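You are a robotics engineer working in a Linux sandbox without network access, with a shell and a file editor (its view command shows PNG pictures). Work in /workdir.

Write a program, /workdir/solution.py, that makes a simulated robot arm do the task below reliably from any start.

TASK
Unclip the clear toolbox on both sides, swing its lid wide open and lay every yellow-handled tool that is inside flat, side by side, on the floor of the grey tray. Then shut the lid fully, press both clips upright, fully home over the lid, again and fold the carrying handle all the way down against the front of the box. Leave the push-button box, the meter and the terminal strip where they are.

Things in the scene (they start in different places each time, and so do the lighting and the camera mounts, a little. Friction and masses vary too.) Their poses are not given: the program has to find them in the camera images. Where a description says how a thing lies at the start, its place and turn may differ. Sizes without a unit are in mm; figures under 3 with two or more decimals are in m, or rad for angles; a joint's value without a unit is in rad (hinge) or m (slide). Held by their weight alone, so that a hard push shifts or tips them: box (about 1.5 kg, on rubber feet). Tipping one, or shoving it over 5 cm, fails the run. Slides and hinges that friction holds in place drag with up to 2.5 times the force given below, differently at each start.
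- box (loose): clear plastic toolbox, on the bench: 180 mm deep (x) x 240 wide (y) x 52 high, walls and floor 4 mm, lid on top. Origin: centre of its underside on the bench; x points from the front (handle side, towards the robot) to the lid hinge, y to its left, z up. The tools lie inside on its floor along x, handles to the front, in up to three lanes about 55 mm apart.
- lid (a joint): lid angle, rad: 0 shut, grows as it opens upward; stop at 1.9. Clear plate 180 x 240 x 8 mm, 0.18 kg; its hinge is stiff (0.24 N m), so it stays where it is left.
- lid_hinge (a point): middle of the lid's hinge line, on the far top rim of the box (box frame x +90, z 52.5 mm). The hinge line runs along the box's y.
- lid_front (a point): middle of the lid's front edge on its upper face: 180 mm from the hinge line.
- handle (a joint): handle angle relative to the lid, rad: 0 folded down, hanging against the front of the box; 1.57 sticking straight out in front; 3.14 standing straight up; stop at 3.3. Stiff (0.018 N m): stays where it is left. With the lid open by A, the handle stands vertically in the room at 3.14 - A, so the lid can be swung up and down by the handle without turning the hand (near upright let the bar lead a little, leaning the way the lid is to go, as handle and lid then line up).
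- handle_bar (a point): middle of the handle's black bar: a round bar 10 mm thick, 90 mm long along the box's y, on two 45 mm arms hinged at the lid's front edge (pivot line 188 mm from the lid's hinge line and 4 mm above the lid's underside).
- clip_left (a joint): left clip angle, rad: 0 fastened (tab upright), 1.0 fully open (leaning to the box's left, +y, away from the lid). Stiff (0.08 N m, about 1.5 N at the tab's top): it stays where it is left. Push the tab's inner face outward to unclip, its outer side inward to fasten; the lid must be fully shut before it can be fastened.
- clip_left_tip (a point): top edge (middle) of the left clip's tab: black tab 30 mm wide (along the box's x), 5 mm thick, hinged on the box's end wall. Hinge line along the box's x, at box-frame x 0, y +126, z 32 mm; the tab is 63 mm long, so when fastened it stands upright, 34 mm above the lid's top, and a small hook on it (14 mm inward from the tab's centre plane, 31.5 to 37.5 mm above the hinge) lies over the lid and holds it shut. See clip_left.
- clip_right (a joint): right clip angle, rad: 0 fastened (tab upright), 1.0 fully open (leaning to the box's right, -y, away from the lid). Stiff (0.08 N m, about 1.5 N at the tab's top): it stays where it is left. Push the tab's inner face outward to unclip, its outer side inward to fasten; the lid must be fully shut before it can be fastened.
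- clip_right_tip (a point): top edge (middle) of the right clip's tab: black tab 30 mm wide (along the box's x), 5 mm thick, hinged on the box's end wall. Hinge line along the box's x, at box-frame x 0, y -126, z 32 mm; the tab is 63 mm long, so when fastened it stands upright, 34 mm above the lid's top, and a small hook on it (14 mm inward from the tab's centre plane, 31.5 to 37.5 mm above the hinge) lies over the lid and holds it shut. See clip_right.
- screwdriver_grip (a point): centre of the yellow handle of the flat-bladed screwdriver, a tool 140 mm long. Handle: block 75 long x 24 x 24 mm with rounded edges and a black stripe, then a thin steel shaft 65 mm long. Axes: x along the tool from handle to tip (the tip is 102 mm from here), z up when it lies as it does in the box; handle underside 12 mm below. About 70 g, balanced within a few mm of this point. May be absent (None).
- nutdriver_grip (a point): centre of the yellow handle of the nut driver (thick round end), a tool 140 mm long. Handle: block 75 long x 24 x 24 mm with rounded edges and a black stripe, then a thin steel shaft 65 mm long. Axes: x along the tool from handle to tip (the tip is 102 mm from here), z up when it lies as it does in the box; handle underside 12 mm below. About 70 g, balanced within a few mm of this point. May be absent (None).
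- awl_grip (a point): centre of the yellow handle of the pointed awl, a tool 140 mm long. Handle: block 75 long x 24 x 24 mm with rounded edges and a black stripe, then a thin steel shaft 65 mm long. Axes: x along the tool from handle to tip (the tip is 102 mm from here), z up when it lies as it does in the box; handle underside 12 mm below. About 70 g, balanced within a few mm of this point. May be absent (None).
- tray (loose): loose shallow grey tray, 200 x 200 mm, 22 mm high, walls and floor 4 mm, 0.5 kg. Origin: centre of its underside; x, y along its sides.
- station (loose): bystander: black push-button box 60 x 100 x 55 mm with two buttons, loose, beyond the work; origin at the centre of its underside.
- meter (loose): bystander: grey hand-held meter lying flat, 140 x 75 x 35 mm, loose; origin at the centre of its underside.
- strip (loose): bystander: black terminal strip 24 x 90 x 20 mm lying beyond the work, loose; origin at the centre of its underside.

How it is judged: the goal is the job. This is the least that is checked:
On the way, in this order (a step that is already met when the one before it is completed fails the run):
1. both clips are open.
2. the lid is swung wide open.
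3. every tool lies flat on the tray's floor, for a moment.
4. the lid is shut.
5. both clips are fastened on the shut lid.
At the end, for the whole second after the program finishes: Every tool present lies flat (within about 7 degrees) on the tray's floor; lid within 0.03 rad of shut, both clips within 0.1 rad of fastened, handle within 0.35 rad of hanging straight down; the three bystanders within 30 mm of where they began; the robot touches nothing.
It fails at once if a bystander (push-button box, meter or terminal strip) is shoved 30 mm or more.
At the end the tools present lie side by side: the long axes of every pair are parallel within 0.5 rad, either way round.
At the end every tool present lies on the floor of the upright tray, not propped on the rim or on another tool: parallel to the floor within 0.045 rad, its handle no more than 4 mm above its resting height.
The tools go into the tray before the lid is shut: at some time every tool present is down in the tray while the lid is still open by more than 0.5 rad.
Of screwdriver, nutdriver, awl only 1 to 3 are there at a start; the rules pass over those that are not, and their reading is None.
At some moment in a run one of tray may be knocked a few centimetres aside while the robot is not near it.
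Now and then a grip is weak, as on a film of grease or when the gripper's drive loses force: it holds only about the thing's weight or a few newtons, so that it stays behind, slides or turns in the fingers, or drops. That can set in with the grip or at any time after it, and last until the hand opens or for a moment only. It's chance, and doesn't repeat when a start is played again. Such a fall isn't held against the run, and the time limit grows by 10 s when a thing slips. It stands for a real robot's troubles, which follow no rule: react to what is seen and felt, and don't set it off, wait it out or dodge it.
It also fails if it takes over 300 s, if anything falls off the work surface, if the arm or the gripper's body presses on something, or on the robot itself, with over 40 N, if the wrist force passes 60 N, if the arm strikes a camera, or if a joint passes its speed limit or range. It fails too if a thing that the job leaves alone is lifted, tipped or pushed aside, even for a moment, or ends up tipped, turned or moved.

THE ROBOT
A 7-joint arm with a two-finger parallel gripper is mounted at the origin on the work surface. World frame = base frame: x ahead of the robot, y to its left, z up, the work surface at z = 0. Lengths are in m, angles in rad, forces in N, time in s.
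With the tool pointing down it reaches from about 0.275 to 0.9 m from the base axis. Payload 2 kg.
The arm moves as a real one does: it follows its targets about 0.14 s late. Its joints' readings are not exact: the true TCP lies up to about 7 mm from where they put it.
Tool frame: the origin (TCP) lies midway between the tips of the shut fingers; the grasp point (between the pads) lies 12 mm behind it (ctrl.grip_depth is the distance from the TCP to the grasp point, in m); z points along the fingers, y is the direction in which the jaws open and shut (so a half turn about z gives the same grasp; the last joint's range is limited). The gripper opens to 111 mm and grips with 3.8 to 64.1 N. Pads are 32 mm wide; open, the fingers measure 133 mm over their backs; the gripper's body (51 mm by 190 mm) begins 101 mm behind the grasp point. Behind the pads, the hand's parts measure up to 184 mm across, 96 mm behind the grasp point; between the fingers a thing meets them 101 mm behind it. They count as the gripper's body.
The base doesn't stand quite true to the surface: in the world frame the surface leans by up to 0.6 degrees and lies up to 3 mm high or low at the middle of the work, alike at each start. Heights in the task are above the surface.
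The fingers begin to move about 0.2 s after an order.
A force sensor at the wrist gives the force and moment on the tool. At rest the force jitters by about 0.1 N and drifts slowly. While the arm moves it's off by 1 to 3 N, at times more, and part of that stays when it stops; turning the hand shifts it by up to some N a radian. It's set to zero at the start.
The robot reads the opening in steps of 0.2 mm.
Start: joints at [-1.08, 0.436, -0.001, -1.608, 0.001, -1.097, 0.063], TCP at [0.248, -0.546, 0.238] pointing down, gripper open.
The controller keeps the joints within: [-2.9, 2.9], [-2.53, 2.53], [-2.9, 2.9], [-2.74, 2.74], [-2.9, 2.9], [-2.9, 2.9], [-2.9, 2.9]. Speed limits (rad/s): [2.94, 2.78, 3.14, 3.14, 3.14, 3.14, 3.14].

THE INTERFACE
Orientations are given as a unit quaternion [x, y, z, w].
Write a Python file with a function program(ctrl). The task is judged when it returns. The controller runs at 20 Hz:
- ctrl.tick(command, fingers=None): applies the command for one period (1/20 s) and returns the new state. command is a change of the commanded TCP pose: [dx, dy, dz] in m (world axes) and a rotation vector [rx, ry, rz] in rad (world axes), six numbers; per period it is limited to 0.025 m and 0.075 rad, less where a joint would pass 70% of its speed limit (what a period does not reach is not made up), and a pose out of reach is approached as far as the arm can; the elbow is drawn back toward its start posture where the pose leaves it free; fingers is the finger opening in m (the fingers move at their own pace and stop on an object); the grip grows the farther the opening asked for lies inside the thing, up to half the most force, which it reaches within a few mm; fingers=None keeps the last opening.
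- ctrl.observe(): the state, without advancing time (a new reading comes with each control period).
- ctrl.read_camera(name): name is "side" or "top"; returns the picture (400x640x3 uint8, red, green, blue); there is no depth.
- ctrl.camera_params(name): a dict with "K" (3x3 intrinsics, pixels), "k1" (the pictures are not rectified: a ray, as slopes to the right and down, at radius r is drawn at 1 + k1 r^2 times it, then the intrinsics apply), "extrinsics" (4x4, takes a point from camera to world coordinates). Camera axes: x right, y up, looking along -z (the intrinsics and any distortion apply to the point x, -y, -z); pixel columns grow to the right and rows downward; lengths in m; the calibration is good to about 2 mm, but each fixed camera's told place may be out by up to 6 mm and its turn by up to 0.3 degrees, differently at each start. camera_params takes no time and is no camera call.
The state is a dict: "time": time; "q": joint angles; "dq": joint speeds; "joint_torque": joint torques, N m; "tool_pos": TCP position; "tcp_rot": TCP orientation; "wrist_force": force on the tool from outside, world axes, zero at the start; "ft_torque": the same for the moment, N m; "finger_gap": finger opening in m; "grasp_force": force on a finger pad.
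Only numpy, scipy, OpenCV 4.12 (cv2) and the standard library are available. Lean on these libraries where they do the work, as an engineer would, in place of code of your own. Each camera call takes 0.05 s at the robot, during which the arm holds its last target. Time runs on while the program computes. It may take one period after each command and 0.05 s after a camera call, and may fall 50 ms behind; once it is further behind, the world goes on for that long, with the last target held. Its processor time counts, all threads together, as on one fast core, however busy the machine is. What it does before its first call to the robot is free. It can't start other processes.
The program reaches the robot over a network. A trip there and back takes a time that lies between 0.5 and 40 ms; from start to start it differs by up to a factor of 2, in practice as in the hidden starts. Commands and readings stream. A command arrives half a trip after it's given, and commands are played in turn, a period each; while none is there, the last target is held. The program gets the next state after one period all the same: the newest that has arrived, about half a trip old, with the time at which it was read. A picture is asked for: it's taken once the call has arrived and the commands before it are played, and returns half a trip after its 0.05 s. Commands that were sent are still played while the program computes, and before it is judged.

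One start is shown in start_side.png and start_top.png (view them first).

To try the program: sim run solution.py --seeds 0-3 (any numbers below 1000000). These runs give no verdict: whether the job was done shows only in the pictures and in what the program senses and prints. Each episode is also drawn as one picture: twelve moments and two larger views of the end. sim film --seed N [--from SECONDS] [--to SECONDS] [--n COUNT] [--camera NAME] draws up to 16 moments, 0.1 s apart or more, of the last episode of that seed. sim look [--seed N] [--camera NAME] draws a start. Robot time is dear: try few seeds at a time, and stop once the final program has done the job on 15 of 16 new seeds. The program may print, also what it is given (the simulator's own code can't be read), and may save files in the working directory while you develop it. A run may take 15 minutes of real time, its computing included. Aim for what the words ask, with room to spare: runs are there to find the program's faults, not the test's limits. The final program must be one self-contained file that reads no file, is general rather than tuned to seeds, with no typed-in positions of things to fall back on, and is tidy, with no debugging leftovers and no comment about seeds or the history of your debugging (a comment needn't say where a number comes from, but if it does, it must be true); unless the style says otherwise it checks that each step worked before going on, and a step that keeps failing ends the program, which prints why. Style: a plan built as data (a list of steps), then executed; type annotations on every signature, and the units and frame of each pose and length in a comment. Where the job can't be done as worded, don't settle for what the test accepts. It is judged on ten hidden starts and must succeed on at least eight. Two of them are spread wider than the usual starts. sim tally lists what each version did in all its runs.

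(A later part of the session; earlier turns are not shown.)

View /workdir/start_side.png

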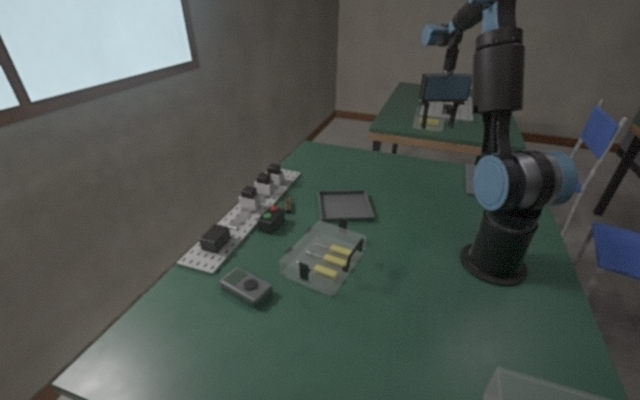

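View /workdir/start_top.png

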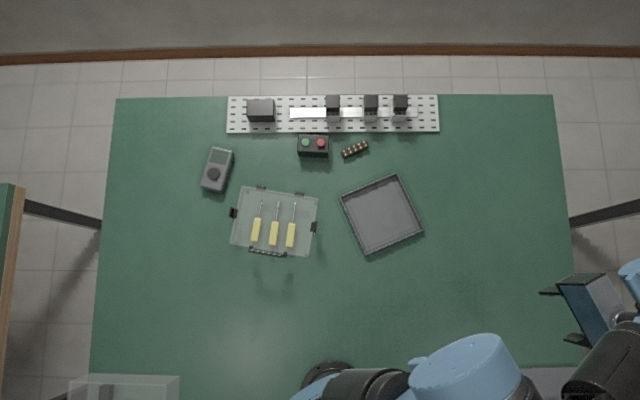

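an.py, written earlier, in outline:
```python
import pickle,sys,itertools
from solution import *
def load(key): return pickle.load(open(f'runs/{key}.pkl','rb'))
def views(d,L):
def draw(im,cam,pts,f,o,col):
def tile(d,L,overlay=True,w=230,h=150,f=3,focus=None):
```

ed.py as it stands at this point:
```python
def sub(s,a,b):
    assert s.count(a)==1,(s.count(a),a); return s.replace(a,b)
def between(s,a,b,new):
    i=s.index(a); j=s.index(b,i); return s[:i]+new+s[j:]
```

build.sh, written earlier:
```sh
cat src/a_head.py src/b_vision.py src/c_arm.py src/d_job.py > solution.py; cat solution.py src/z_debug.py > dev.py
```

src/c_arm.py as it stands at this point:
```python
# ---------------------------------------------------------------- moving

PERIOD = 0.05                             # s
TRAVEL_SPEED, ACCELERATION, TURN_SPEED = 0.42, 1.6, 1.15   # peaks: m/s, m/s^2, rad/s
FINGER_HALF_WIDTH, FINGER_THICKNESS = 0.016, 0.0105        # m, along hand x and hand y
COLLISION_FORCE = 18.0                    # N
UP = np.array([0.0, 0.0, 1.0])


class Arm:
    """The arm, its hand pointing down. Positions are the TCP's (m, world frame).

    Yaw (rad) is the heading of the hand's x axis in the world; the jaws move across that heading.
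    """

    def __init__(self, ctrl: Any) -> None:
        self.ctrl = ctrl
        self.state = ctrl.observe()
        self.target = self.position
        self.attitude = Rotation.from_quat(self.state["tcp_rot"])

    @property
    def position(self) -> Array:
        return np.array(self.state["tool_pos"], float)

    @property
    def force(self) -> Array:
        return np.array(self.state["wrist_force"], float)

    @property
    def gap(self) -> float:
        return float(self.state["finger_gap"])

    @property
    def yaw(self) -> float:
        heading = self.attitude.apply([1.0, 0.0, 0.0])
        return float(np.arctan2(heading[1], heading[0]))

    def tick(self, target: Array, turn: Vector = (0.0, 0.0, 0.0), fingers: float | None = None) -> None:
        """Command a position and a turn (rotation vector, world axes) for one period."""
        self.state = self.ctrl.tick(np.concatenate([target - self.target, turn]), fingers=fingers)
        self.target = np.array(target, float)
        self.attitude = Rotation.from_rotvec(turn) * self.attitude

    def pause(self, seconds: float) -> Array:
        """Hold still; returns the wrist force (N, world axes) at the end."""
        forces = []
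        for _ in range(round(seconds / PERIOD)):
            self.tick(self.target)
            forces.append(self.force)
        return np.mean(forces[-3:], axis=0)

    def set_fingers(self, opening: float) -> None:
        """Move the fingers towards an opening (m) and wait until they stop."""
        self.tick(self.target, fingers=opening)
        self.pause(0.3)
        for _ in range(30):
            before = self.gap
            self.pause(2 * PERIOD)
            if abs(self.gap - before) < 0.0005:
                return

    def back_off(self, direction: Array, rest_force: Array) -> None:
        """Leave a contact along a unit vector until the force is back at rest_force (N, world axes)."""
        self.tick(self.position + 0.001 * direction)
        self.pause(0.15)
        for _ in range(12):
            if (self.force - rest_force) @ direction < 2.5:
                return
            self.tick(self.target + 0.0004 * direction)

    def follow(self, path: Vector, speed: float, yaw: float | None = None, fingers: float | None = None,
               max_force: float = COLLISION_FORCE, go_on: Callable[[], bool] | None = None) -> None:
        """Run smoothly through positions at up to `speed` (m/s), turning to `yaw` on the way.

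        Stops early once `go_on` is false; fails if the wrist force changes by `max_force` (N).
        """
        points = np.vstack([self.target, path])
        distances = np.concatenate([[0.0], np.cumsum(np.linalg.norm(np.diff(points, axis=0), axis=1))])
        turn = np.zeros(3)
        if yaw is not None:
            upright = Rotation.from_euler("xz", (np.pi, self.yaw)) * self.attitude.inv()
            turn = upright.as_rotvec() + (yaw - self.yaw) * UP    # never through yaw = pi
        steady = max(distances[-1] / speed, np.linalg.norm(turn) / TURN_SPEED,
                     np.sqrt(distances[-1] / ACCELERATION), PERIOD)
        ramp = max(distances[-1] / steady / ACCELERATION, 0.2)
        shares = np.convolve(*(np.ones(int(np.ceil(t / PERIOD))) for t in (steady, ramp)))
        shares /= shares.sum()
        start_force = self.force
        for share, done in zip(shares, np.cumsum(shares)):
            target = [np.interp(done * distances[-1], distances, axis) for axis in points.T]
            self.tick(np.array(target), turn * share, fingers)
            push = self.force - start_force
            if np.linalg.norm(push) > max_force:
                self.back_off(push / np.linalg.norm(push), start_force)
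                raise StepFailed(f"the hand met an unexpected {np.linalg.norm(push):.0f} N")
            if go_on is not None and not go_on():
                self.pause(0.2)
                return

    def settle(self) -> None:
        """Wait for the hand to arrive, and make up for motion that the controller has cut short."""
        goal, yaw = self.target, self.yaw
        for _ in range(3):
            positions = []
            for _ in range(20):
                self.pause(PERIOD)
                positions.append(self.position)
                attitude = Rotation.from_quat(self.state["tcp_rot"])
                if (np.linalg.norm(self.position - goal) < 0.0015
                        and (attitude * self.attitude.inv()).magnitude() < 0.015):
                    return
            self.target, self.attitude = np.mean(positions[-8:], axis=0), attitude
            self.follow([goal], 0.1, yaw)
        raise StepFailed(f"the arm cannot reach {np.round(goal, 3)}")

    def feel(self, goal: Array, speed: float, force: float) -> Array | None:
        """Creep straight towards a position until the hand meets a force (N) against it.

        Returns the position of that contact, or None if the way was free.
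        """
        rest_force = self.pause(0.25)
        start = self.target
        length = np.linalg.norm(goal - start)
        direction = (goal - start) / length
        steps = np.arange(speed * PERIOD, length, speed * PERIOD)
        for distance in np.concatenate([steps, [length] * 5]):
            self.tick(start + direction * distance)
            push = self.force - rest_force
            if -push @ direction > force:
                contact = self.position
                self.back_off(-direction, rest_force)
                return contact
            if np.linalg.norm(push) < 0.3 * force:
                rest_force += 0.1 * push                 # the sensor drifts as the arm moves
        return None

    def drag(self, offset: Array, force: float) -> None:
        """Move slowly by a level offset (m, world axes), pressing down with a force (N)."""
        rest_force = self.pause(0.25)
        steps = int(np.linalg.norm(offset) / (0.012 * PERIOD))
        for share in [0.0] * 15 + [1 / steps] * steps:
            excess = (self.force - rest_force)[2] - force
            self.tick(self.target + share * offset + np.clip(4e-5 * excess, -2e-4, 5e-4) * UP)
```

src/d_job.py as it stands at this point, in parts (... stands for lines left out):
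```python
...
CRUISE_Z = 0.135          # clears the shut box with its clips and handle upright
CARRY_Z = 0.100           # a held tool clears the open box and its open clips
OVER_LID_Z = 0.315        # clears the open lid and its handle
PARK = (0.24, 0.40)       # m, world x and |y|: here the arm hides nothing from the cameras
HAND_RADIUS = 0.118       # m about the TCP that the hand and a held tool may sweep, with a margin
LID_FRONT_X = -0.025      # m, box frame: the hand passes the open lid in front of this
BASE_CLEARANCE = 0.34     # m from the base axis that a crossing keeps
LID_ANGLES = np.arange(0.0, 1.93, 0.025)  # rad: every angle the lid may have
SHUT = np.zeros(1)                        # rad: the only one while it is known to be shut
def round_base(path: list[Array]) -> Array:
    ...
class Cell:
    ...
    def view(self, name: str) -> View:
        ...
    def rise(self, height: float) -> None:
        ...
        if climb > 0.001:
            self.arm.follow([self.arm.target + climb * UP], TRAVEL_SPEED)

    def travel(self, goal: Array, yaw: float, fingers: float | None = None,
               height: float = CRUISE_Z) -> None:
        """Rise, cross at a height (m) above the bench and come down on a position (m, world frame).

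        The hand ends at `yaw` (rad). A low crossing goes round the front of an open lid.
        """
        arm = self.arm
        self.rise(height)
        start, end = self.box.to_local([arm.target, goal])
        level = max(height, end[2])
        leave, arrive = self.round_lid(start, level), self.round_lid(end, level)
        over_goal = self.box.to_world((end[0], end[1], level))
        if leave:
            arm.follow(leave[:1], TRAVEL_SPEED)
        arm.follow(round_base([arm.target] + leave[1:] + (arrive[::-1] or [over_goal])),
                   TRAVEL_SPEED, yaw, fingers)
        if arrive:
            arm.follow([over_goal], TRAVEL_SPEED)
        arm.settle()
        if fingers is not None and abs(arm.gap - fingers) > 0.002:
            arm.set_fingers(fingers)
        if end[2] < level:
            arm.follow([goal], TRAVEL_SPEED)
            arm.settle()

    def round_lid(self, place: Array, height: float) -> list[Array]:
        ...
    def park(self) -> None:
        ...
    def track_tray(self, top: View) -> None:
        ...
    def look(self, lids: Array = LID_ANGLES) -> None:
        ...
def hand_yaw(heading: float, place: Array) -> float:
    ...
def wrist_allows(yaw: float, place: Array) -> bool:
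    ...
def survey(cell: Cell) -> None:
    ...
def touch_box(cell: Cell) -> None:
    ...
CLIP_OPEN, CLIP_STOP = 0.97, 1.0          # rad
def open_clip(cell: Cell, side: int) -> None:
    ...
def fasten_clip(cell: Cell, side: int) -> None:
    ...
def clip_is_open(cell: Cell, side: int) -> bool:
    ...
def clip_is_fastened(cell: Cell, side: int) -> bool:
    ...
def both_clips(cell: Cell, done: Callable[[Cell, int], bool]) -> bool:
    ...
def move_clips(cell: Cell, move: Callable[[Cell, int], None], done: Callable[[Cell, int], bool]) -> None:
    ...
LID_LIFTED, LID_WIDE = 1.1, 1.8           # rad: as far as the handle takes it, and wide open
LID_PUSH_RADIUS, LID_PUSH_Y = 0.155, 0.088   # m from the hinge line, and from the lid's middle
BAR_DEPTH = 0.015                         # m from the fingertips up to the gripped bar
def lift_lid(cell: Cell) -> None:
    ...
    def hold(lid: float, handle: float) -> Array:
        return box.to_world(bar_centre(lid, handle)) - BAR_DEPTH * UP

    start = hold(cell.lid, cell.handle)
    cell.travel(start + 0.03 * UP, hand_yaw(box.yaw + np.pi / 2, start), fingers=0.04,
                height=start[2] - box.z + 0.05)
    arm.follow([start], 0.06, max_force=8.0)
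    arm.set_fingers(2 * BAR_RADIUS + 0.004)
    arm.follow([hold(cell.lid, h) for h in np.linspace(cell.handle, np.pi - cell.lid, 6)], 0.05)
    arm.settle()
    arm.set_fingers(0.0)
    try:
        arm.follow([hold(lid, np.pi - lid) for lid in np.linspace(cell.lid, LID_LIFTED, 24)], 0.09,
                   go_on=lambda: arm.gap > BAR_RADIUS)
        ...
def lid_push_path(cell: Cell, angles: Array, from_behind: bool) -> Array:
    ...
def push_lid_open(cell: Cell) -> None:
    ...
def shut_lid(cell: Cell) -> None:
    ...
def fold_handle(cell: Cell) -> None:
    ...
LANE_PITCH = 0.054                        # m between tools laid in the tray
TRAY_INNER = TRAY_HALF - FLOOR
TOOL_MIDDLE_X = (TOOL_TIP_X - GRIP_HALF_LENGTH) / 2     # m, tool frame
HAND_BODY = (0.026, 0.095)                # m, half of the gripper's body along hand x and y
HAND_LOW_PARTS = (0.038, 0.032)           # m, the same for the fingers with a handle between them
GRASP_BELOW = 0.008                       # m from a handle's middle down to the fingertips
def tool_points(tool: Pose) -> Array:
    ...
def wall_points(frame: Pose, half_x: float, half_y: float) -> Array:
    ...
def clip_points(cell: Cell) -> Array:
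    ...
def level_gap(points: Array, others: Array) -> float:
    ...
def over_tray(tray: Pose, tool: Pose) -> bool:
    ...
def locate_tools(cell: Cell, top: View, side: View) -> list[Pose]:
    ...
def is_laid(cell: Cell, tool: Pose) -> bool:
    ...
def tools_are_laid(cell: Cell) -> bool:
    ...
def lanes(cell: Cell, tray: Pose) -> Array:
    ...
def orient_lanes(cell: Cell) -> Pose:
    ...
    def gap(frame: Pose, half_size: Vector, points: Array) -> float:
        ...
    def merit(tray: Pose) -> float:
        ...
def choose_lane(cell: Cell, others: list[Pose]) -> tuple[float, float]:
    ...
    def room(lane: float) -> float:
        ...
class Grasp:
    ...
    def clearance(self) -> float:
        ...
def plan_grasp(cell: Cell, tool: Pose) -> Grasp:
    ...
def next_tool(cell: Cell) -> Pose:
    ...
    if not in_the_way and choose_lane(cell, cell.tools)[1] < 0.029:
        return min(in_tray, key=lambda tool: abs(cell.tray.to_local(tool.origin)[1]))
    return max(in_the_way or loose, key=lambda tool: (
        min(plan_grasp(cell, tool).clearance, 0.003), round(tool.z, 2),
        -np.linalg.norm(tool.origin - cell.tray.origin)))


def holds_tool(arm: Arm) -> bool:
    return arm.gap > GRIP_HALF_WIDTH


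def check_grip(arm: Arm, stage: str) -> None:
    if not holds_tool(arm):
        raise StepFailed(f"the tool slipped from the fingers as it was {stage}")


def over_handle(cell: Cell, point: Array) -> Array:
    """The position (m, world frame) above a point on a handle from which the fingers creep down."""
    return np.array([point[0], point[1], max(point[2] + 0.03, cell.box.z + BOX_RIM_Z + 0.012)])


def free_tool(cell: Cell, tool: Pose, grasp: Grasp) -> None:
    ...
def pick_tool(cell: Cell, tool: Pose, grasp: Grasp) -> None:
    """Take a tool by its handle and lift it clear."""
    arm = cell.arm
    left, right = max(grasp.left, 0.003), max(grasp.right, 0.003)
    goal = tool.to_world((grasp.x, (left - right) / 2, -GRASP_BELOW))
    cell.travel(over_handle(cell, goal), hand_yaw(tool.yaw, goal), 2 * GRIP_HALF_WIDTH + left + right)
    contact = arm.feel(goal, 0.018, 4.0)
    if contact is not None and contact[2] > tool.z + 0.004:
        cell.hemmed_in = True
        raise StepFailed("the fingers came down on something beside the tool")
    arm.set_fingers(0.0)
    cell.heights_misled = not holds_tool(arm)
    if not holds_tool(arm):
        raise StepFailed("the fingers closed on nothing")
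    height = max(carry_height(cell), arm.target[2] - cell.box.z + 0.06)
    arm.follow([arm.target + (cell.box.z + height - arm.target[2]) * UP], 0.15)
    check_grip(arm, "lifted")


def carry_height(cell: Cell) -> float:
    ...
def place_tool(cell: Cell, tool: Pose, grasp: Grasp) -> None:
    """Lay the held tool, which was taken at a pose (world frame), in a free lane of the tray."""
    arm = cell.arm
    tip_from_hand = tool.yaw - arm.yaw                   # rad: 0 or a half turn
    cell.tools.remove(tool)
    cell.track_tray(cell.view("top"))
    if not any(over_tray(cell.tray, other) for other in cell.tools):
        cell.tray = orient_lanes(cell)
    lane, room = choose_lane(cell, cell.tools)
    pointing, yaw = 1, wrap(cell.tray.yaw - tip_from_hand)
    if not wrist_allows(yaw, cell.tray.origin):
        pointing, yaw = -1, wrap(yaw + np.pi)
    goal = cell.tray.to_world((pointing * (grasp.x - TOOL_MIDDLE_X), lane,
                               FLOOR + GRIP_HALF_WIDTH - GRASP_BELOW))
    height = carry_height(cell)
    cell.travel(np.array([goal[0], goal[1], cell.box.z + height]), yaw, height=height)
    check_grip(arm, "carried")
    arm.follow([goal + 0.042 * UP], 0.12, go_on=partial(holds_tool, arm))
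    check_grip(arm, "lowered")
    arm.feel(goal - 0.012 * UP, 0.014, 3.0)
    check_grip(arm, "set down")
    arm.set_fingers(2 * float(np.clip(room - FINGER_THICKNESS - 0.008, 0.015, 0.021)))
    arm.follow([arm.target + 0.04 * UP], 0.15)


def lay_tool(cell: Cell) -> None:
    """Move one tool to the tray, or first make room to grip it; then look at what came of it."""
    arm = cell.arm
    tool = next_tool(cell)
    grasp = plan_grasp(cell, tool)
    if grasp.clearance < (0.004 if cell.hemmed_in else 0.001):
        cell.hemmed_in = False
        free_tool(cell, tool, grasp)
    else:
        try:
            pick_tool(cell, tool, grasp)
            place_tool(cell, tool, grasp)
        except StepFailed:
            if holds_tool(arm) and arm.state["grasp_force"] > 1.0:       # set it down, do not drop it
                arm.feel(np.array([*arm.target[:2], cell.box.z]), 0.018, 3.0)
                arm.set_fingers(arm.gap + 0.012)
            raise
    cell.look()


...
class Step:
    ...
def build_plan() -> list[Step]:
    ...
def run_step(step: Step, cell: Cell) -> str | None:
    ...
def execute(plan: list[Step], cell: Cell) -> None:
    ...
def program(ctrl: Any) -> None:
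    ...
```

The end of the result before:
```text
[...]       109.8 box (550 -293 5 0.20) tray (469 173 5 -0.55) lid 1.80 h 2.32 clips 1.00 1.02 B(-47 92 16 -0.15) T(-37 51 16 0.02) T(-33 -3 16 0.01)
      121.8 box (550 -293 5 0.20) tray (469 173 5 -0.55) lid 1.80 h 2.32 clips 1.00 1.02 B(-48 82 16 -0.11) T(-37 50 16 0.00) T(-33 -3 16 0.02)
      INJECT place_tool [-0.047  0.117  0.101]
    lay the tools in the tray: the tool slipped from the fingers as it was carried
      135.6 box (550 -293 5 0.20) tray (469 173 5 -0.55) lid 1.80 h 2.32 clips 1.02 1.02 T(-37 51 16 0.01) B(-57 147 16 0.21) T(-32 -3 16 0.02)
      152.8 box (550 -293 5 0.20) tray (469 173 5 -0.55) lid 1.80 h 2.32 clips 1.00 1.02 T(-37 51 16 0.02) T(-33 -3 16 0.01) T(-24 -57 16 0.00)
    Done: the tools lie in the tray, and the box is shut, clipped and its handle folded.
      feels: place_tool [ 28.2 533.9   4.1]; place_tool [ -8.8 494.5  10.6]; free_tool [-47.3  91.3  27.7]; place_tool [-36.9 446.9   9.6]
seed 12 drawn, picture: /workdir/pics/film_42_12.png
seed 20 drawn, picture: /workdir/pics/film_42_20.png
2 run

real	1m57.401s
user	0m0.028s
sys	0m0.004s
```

```bash
cd /workdir; python3 - <<'E'
from an import *
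d=load('0.348148')
T=[]
for L in d['looks']:
    if 70<L['t']<135: T.append(np.hstack([L['im'][c].astype(np.uint8)[...,::-1] for c in('top','side')]))
cv2.imwrite('z0.png',np.vstack(T[:4]))
E
sim film --seed 12 --from 72 --to 79 --n 16 --camera top
```

View /workdir/z0.png

```text
picture: /workdir/pics/part_0_12.png
```

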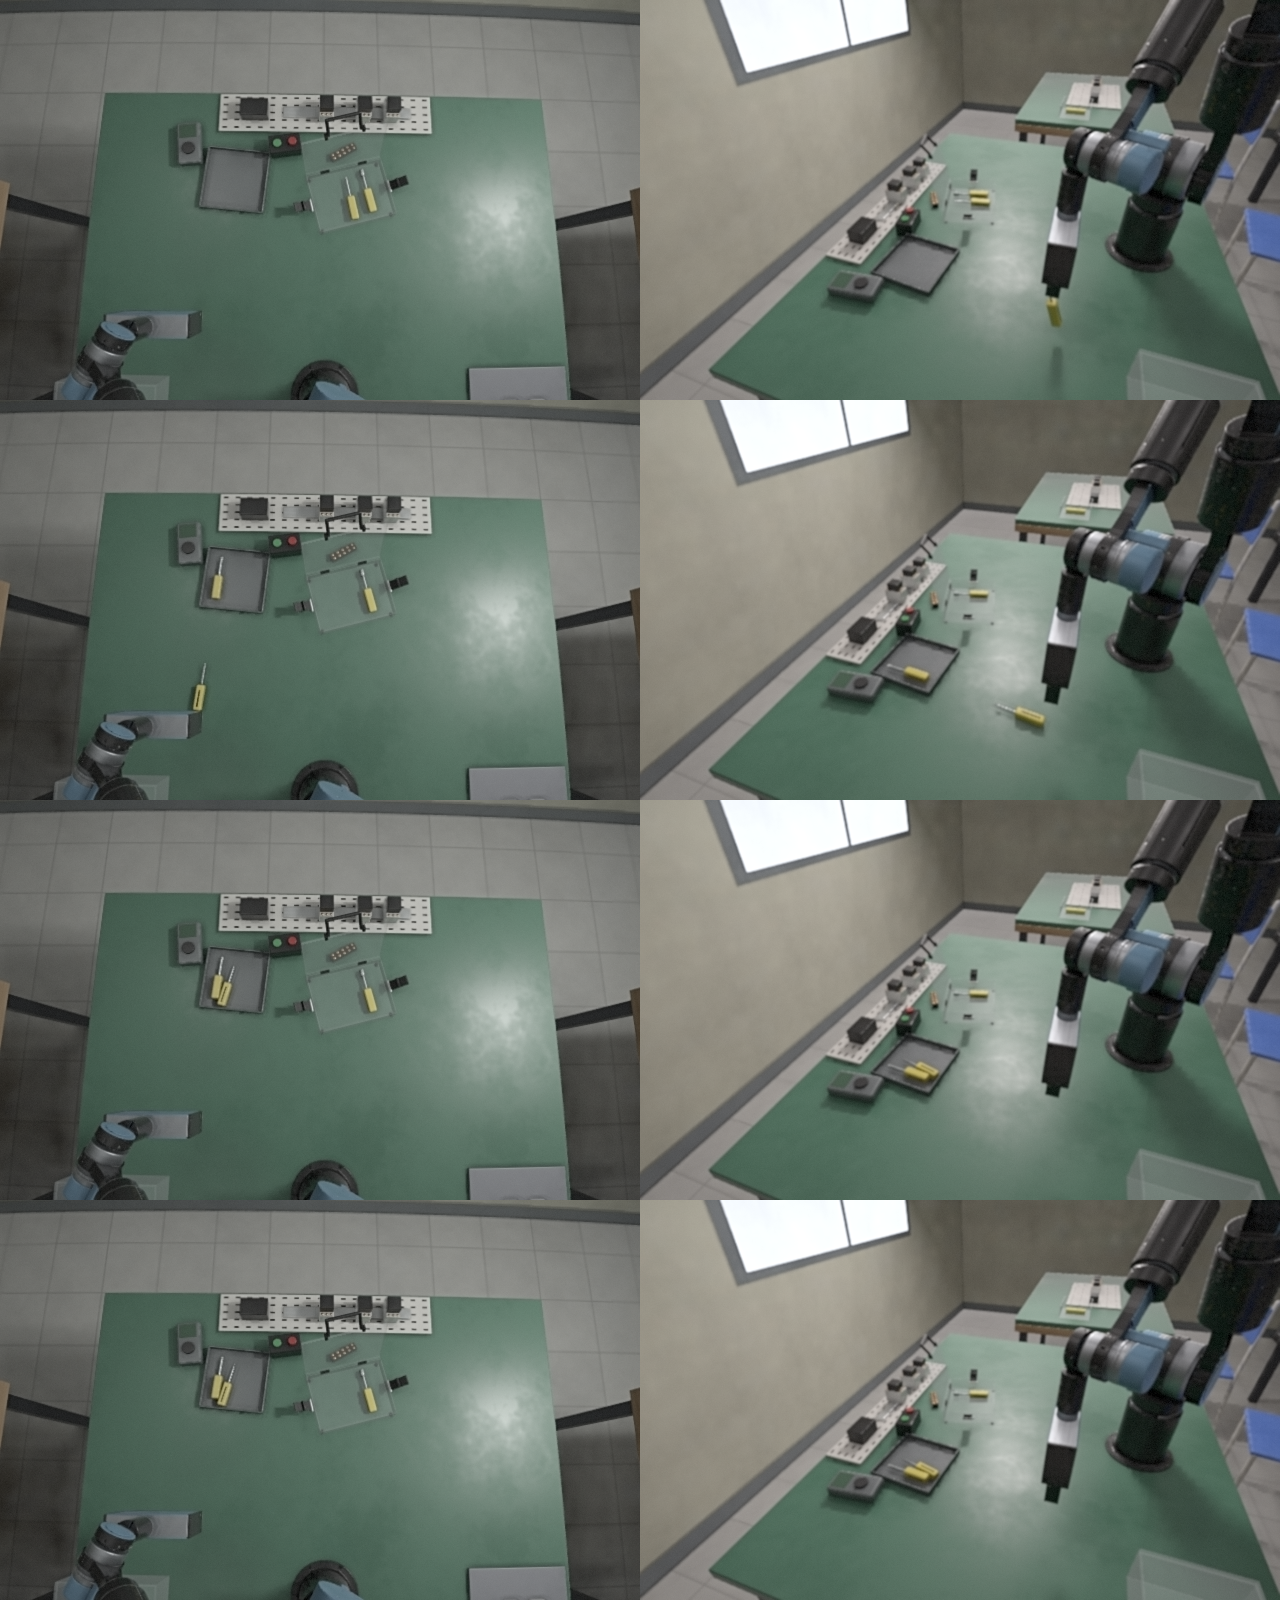

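```bash
cd /workdir; python3 - <<'E'
from ed import *
s=open('src/c_arm.py').read()
s=sub(s,"go_on: Callable[[], bool] | None = None)","watch: Callable[[], None] | None = None)")
s=sub(s,"Stops early once `go_on` is false; fails if the wrist force changes by `max_force` (N).","Fails if the wrist force changes by `max_force` (N), or if `watch`, called every period, does.")
s=sub(s,"""            if go_on is not None and not go_on():
                self.pause(0.2)
                return
""","""            if watch is not None:
                watch()
""")
s=sub(s,"    def back_off(",'''    def check_grip(self, thickness: float, thing: str) -> None:
        """Fail if the fingers have closed to half the thickness (m) of the thing they should hold."""
        if self.gap < thickness / 2:
            self.pause(0.4)
            raise StepFailed(f"{thing} slipped from the fingers")

    def back_off(''')
open('src/c_arm.py','w').write(s)
s=open('src/d_job.py').read()
s=sub(s,"height: float = CRUISE_Z) -> None:","height: float = CRUISE_Z, watch: Callable[[], None] | None = None) -> None:")
s=sub(s,"goes round the front of an open lid.\n","goes round the front of an open lid.\n        `watch` is called every period of the crossing.\n")
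s=sub(s,"arm.follow(leave[:1], TRAVEL_SPEED)","arm.follow(leave[:1], TRAVEL_SPEED, watch=watch)")
s=sub(s,"                   TRAVEL_SPEED, yaw, fingers)","                   TRAVEL_SPEED, yaw, fingers, watch=watch)")
s=sub(s,"arm.follow([over_goal], TRAVEL_SPEED)","arm.follow([over_goal], TRAVEL_SPEED, watch=watch)")
s=sub(s,"go_on=lambda: arm.gap > BAR_RADIUS)",'watch=partial(arm.check_grip, 2 * BAR_RADIUS, "the bar"))')
s=between(s,"def holds_tool","def over_handle",'''def check_tool(arm: Arm) -> None:
    arm.check_grip(2 * GRIP_HALF_WIDTH, "the tool")


''')
s=sub(s,"""    cell.heights_misled = not holds_tool(arm)
    if not holds_tool(arm):
""","""    cell.heights_misled = arm.gap < GRIP_HALF_WIDTH
    if cell.heights_misled:
""")
s=sub(s,"""* UP], 0.15)
    check_grip(arm, "lifted")
""","""* UP], 0.15,
               watch=partial(check_tool, arm))
""")
s=between(s,"    cell.travel(np.array([goal[0], goal[1], cell.box.z + height])","    arm.set_fingers(2 * float",'''    watch = partial(check_tool, arm)
    cell.travel(np.array([goal[0], goal[1], cell.box.z + height]), yaw, height=height, watch=watch)
    arm.follow([goal + 0.042 * UP], 0.12, watch=watch)
    arm.feel(goal - 0.012 * UP, 0.014, 3.0)
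    check_tool(arm)
''')
s=sub(s,"""            if holds_tool(arm) and arm.state["grasp_force"] > 1.0:       # set it down, do not drop it
""","""            if arm.gap > 0.002 and arm.state["grasp_force"] > 1.0:       # still caught: set it down
""")
open('src/d_job.py','w').write(s)
E
sh build.sh; python3 - <<'E'
from an import *
d=load('0.348148');box=Pose(*d['looks'][1]['box'])
for l in d['log']:
    t=l[2]['time']
    if l[0]=='pick_tool' and (50.3<t<52.6 or 70.3<t<72) and int(round(t*20))%3==0: print('%.2f'%t,(box.to_local(l[2]['tool_pos'])*1e3).round(),round(l[2]['finger_gap']*1e3,1),round(l[2]['grasp_force'],1),l[2]['wrist_force'])
E
time sim run dev.py --seeds 100-103
```

```text
50.38 [-28.  55.  17.] 45.1 0.0 [ 1.35 -0.8   0.15]
50.53 [-28.  55.  15.] 45.1 0.0 [ 1.18 -0.84  0.53]
50.68 [-28.  55.  12.] 45.1 0.0 [ 1.01 -1.    0.32]
50.83 [-28.  55.   9.] 45.1 0.0 [ 0.8  -0.87  0.5 ]
50.98 [-28.  55.   8.] 45.1 0.0 [ 0.99 -0.89  0.19]
51.13 [-28.  55.   8.] 45.1 0.0 [ 0.81 -0.92  0.17]
51.28 [-28.  55.   8.] 29.3 0.0 [ 0.94 -0.99  0.39]
51.43 [-28.  55.   8.] 24.0 32.0 [ 0.44 -0.91  2.16]
51.58 [-28.  55.   9.] 24.0 2.9 [ 1.31 -1.16 -0.33]
51.73 [-30.  56.  19.] 24.0 2.6 [ 0.52 -1.5  -0.82]
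51.88 [-27.  55.  42.] 3.6 0.0 [ 1.4  -1.22  0.37]
52.03 [-27.  55.  64.] 0.4 0.0 [ 0.6  -0.93 -0.06]
52.18 [-27.  55.  84.] 0.4 0.0 [ 1.17 -0.99  0.19]
70.33 [-30.  59.  17.] 47.3 0.0 [ 1.11 -0.75  0.14]
70.48 [-30.  58.  15.] 47.3 0.0 [ 1.08 -1.01  0.17]
70.63 [-30.  59.  12.] 47.3 0.0 [ 1.2  -1.03  0.1 ]
70.78 [-30.  59.   9.] 47.3 0.0 [ 1.11 -1.05 -0.07]
70.93 [-30.  59.   8.] 47.3 0.0 [ 1.24 -1.01  0.08]
71.08 [-30.  59.   8.] 47.3 0.0 [ 1.14 -0.93  0.04]
71.23 [-30.  59.   8.] 31.5 0.0 [ 1.36 -0.91 -0.07]
71.38 [-30.  59.   8.] 24.0 32.0 [ 1.77 -0.97  1.3 ]
71.53 [-31.  59.   9.] 24.0 32.0 [ 1.18 -1.06 -1.2 ]
71.68 [-32.  59.  19.] 24.0 32.0 [ 0.67 -1.19 -1.82]
71.83 [-30.  59.  42.] 24.0 32.0 [ 0.21 -0.44 -0.8 ]
71.98 [-29.  59.  64.] 24.0 32.0 [ 2.28 -0.83  0.01]
seed 100: ran (118.42 s, 3.92 s of it while the program computed)
  peaks (forces smoothed over 0.04 s; joint_speed as a share of its limit): {'wrist_N': 21.14, 'joint_speed': 0.6}
  printed:
    key 0.355704
      0.0 box (534 70 0 0.02) tray (577 -251 0 -0.12) lid 0.00 h 2.92 clips 0.02 0.02 
      19.0 box (539 75 3 0.02) tray (582 -247 3 -0.12) lid 0.00 h 2.92 clips 0.02 0.02 
      shift [4.604 4.648 2.725]
      27.9 box (539 75 3 0.02) tray (639 -243 3 -0.11) lid 0.00 h 2.92 clips 1.00 1.00 B(-37 -54 16 0.08) B(-33 56 16 -3.10)
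      38.2 box (539 75 3 0.02) tray (639 -243 3 -0.11) lid 1.10 h 2.04 clips 1.00 0.95 B(-38 -54 16 0.06) B(-33 56 16 0.02)
      45.2 box (539 75 3 0.02) tray (639 -243 3 -0.11) lid 1.78 h 2.56 clips 1.00 1.00 B(-38 -54 16 0.07) B(-33 56 16 0.04)
      62.2 box (539 75 3 0.02) tray (639 -243 3 -0.11) lid 1.78 h 2.56 clips 1.00 1.00 T(-29 -26 16 -0.01) B(-33 56 16 0.04)
      79.8 box (539 75 3 0.02) tray (639 -243 3 -0.11) lid 1.78 h 2.52 clips 1.00 1.00 T(-29 28 16 0.00) T(-29 -26 16 -0.01)
      92.1 box (539 75 3 0.02) tray (639 -243 3 -0.11) lid 0.00 h 2.04 clips 1.00 0.95 T(-29 28 16 0.00) T(-29 -26 16 -0.02)
      106.1 box (539 75 3 0.02) tray (639 -243 3 -0.11) lid 0.00 h 2.04 clips 0.02 -0.00 T(-29 28 16 0.01) T(-29 -26 16 -0.01)
      116.6 box (539 75 3 0.02) tray (639 -243 3 -0.11) lid 0.00 h 0.00 clips 0.02 -0.00 T(-29 28 16 0.01) T(-29 -26 16 -0.02)
    Done: the tools lie in the tray, and the box is shut, clipped and its handle folded.
      feels: place_tool [  57.4 -342.4    9.6]; place_tool [  64.6 -288.9    9.8]; shut_lid [-48.1 -88.5  61.2]; fasten_clip [   0.3 -138.7   88.3]; fasten_clip [ -0.  138.8  88.1]; fold_handle [-118.2   -0.5    6.9]
seed 101: ran (95.41 s, 3.32 s of it while the program computed)
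  peaks (forces smoothed over 0.04 s; joint_speed as a share of its limit): {'wrist_N': 30.89, 'joint_speed': 0.48}
  printed:
    key 0.343416
      0.0 box (569 -274 0 -0.47) tray (568 100 0 -1.17) lid 0.00 h 2.84 clips 0.07 0.02 
      17.5 box (568 -277 5 -0.47) tray (566 96 5 -1.17) lid 0.00 h 2.84 clips 0.07 0.02 
      shift [-1.278 -3.638  5.157]
      26.1 box (568 -277 5 -0.47) tray (566 96 5 -1.17) lid 0.00 h 2.84 clips 1.02 1.07 B(-36 55 16 -0.01)
      35.4 box (568 -277 5 -0.47) tray (490 127 5 -1.17) lid 1.10 h 2.04 clips 1.02 1.07 B(-37 56 16 -0.01)
      41.6 box (568 -277 5 -0.47) tray (490 127 5 -1.17) lid 1.80 h 2.28 clips 1.02 1.07 B(-37 56 16 -0.01)
      58.6 box (568 -277 5 -0.47) tray (490 127 5 -1.17) lid 1.80 h 2.28 clips 1.02 1.07 T(-31 -5 16 0.01)
      70.8 box (568 -277 5 -0.47) tray (490 127 5 -1.17) lid 0.00 h 2.00 clips 1.02 1.07 T(-31 -5 16 0.01)
      83.9 box (568 -277 5 -0.47) tray (490 127 5 -1.17) lid 0.00 h 2.00 clips 0.07 0.02 T(-31 -5 16 0.01)
      93.6 box (568 -277 5 -0.47) tray (490 127 5 -1.17) lid 0.00 h 0.12 clips 0.07 0.02 T(-31 -5 16 0.01)
    Done: the tools lie in the tray, and the box is shut, clipped and its handle folded.
      feels: place_tool [-276.5  345.9    5.5]; shut_lid [-48.  -88.4  61.4]; fasten_clip [  -0.1 -139.3   88.1]; fasten_clip [  0.2 138.1  88.1]; fold_handle [-119.7   -0.3    7. ]
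seed 102: ran (113.03 s, 3.95 s of it while the program computed)
  peaks (forces smoothed over 0.04 s; joint_speed as a share of its limit): {'wrist_N': 31.34, 'joint_speed': 0.46}
  printed:
    key 0.338551
      0.0 box (509 198 0 0.30) tray (515 -135 0 -0.47) lid 0.00 h 2.80 clips 0.07 0.02 
      17.6 box (506 190 2 0.30) tray (512 -144 2 -0.47) lid 0.00 h 2.80 clips 0.07 0.02 
      shift [-3.342 -8.495  2.075]
      26.5 box (506 190 2 0.30) tray (512 -144 2 -0.47) lid 0.00 h 2.80 clips 1.02 0.92 B(-38 -60 16 0.06) B(-34 1 16 0.03)
      36.3 box (506 190 2 0.30) tray (512 -144 2 -0.47) lid 1.12 h 1.88 clips 1.05 0.90 B(-39 -59 16 0.05) B(-35 2 16 0.05)
      42.8 box (506 190 2 0.30) tray (512 -144 2 -0.47) lid 1.78 h 2.28 clips 1.05 0.90 B(-39 -59 16 0.05) B(-35 1 16 0.05)
      58.9 box (506 190 2 0.30) tray (541 -125 2 -0.46) lid 1.78 h 2.28 clips 1.05 1.12 T(-28 -38 16 0.06) B(-35 1 16 0.04)
      76.0 box (506 190 2 0.30) tray (552 -127 2 -0.47) lid 1.78 h 2.28 clips 1.05 1.12 T(-28 26 16 0.00) T(-32 -32 16 -0.00)
      88.4 box (506 190 2 0.30) tray (552 -127 2 -0.47) lid 0.00 h 1.92 clips 1.05 1.07 T(-28 26 16 0.00) T(-32 -32 16 -0.00)
      101.4 box (506 190 2 0.30) tray (552 -127 2 -0.47) lid 0.00 h 1.92 clips 0.10 -0.03 T(-28 26 16 0.00) T(-32 -32 16 0.00)
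      111.2 box (506 190 2 0.30) tray (552 -127 2 -0.47) lid 0.00 h 0.08 clips 0.10 -0.03 T(-28 26 16 0.00) T(-32 -32 16 0.00)
    Done: the tools lie in the tray, and the box is shut, clipped and its handle folded.
      feels: place_tool [-134.9 -318.     9.7]; place_tool [ -54.3 -274.9    9.6]; shut_lid [-48.3 -88.5  61.2]; fasten_clip [ -0.2 139.5  88.1]; fasten_clip [  -0.3 -138.    88.3]; fold_handle [-118.9   -0.3    6.9]
seed 103: ran (145.87 s, 5.44 s of it while the program computed)
  peaks (forces smoothed over 0.04 s; joint_speed as a share of its limit): {'wrist_N': 24.52, 'joint_speed': 0.53}
  printed:
    key 0.349128
      0.0 box (464 -255 0 0.32) tray (587 193 0 0.69) lid 0.00 h 2.80 clips 0.05 -0.00 
      17.8 box (465 -270 6 0.32) tray (588 179 6 0.69) lid 0.00 h 2.80 clips 0.05 -0.00 
      shift [  0.629 -14.636   5.5  ]
      26.6 box (465 -270 6 0.32) tray (588 179 6 0.69) lid 0.00 h 2.80 clips 0.95 1.12 B(-33 -54 16 -0.02) B(-26 0 16 -0.04) B(-41 58 16 0.01)
      36.4 box (465 -270 6 0.32) tray (588 179 6 0.69) lid 1.10 h 2.08 clips 0.95 1.12 B(-36 -54 16 -0.03) B(-29 0 16 -0.03) B(-42 58 16 -0.01)
      42.4 box (465 -270 6 0.32) tray (558 264 6 0.69) lid 1.80 h 2.08 clips 0.95 1.12 B(-36 -54 16 -0.03) B(-27 0 16 -0.04) B(-42 58 16 0.00)
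      60.5 box (465 -270 6 0.32) tray (558 264 6 0.69) lid 1.80 h 2.12 clips 0.95 1.12 T(-38 54 16 0.02) B(-35 -54 16 -0.04) B(-27 0 16 -0.03)
    lay the tools in the tray: the tool slipped from the fingers
      71.2 box (465 -270 6 0.32) tray (558 264 6 0.69) lid 1.80 h 2.08 clips 0.95 1.12 T(-38 54 16 0.01) B(-36 -54 16 -0.03) B(-27 3 16 -0.04)
      90.1 box (465 -270 6 0.32) tray (558 264 6 0.69) lid 1.80 h 2.12 clips 0.95 1.12 T(-38 0 16 -0.00) T(-38 54 16 0.01) B(-35 -54 16 -0.03)
      110.6 box (465 -270 6 0.32) tray (558 264 6 0.69) lid 1.80 h 2.12 clips 0.95 1.10 T(-38 -53 16 0.01) T(-38 0 16 0.00) T(-38 54 16 0.01)
      122.2 box (465 -270 6 0.32) tray (558 264 6 0.69) lid 0.00 h 2.04 clips 0.95 1.12 T(-38 -53 16 0.01) T(-38 0 16 0.01) T(-38 54 16 0.02)
      135.5 box (465 -270 6 0.32) tray (558 264 6 0.69) lid 0.00 h 2.08 clips 0.05 -0.00 T(-39 -53 16 0.01) T(-38 1 16 0.01) T(-38 54 16 0.01)
      144.0 box (465 -270 6 0.32) tray (558 264 6 0.69) lid 0.00 h 3.24 clips 0.05 -0.00 T(-38 -53 16 0.01) T(-38 0 16 0.01) T(-38 54 16 0.01)
    Done: the tools lie in the tray, and the box is shut, clipped and its handle folded.
      feels: place_tool [210.1 514.9   4.1]; place_tool [229.4 464.4   3.7]; place_tool [248.7 414.    3. ]; shut_lid [-48.3  87.5  60.5]; fasten_clip [  -0.3 -138.6   88.2]; fasten_clip [ -0.1 138.2  88.1]; fold_handle [-121.5   -0.4    7.2]
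seed 100 drawn, picture: /workdir/pics/film_46_100.png
seed 101 drawn, picture: /workdir/pics/film_46_101.png
seed 102 drawn, picture: /workdir/pics/film_46_102.png
seed 103 drawn, picture: /workdir/pics/film_46_103.png
4 run

real	1m31.102s
user	0m0.019s
sys	0m0.010s
```

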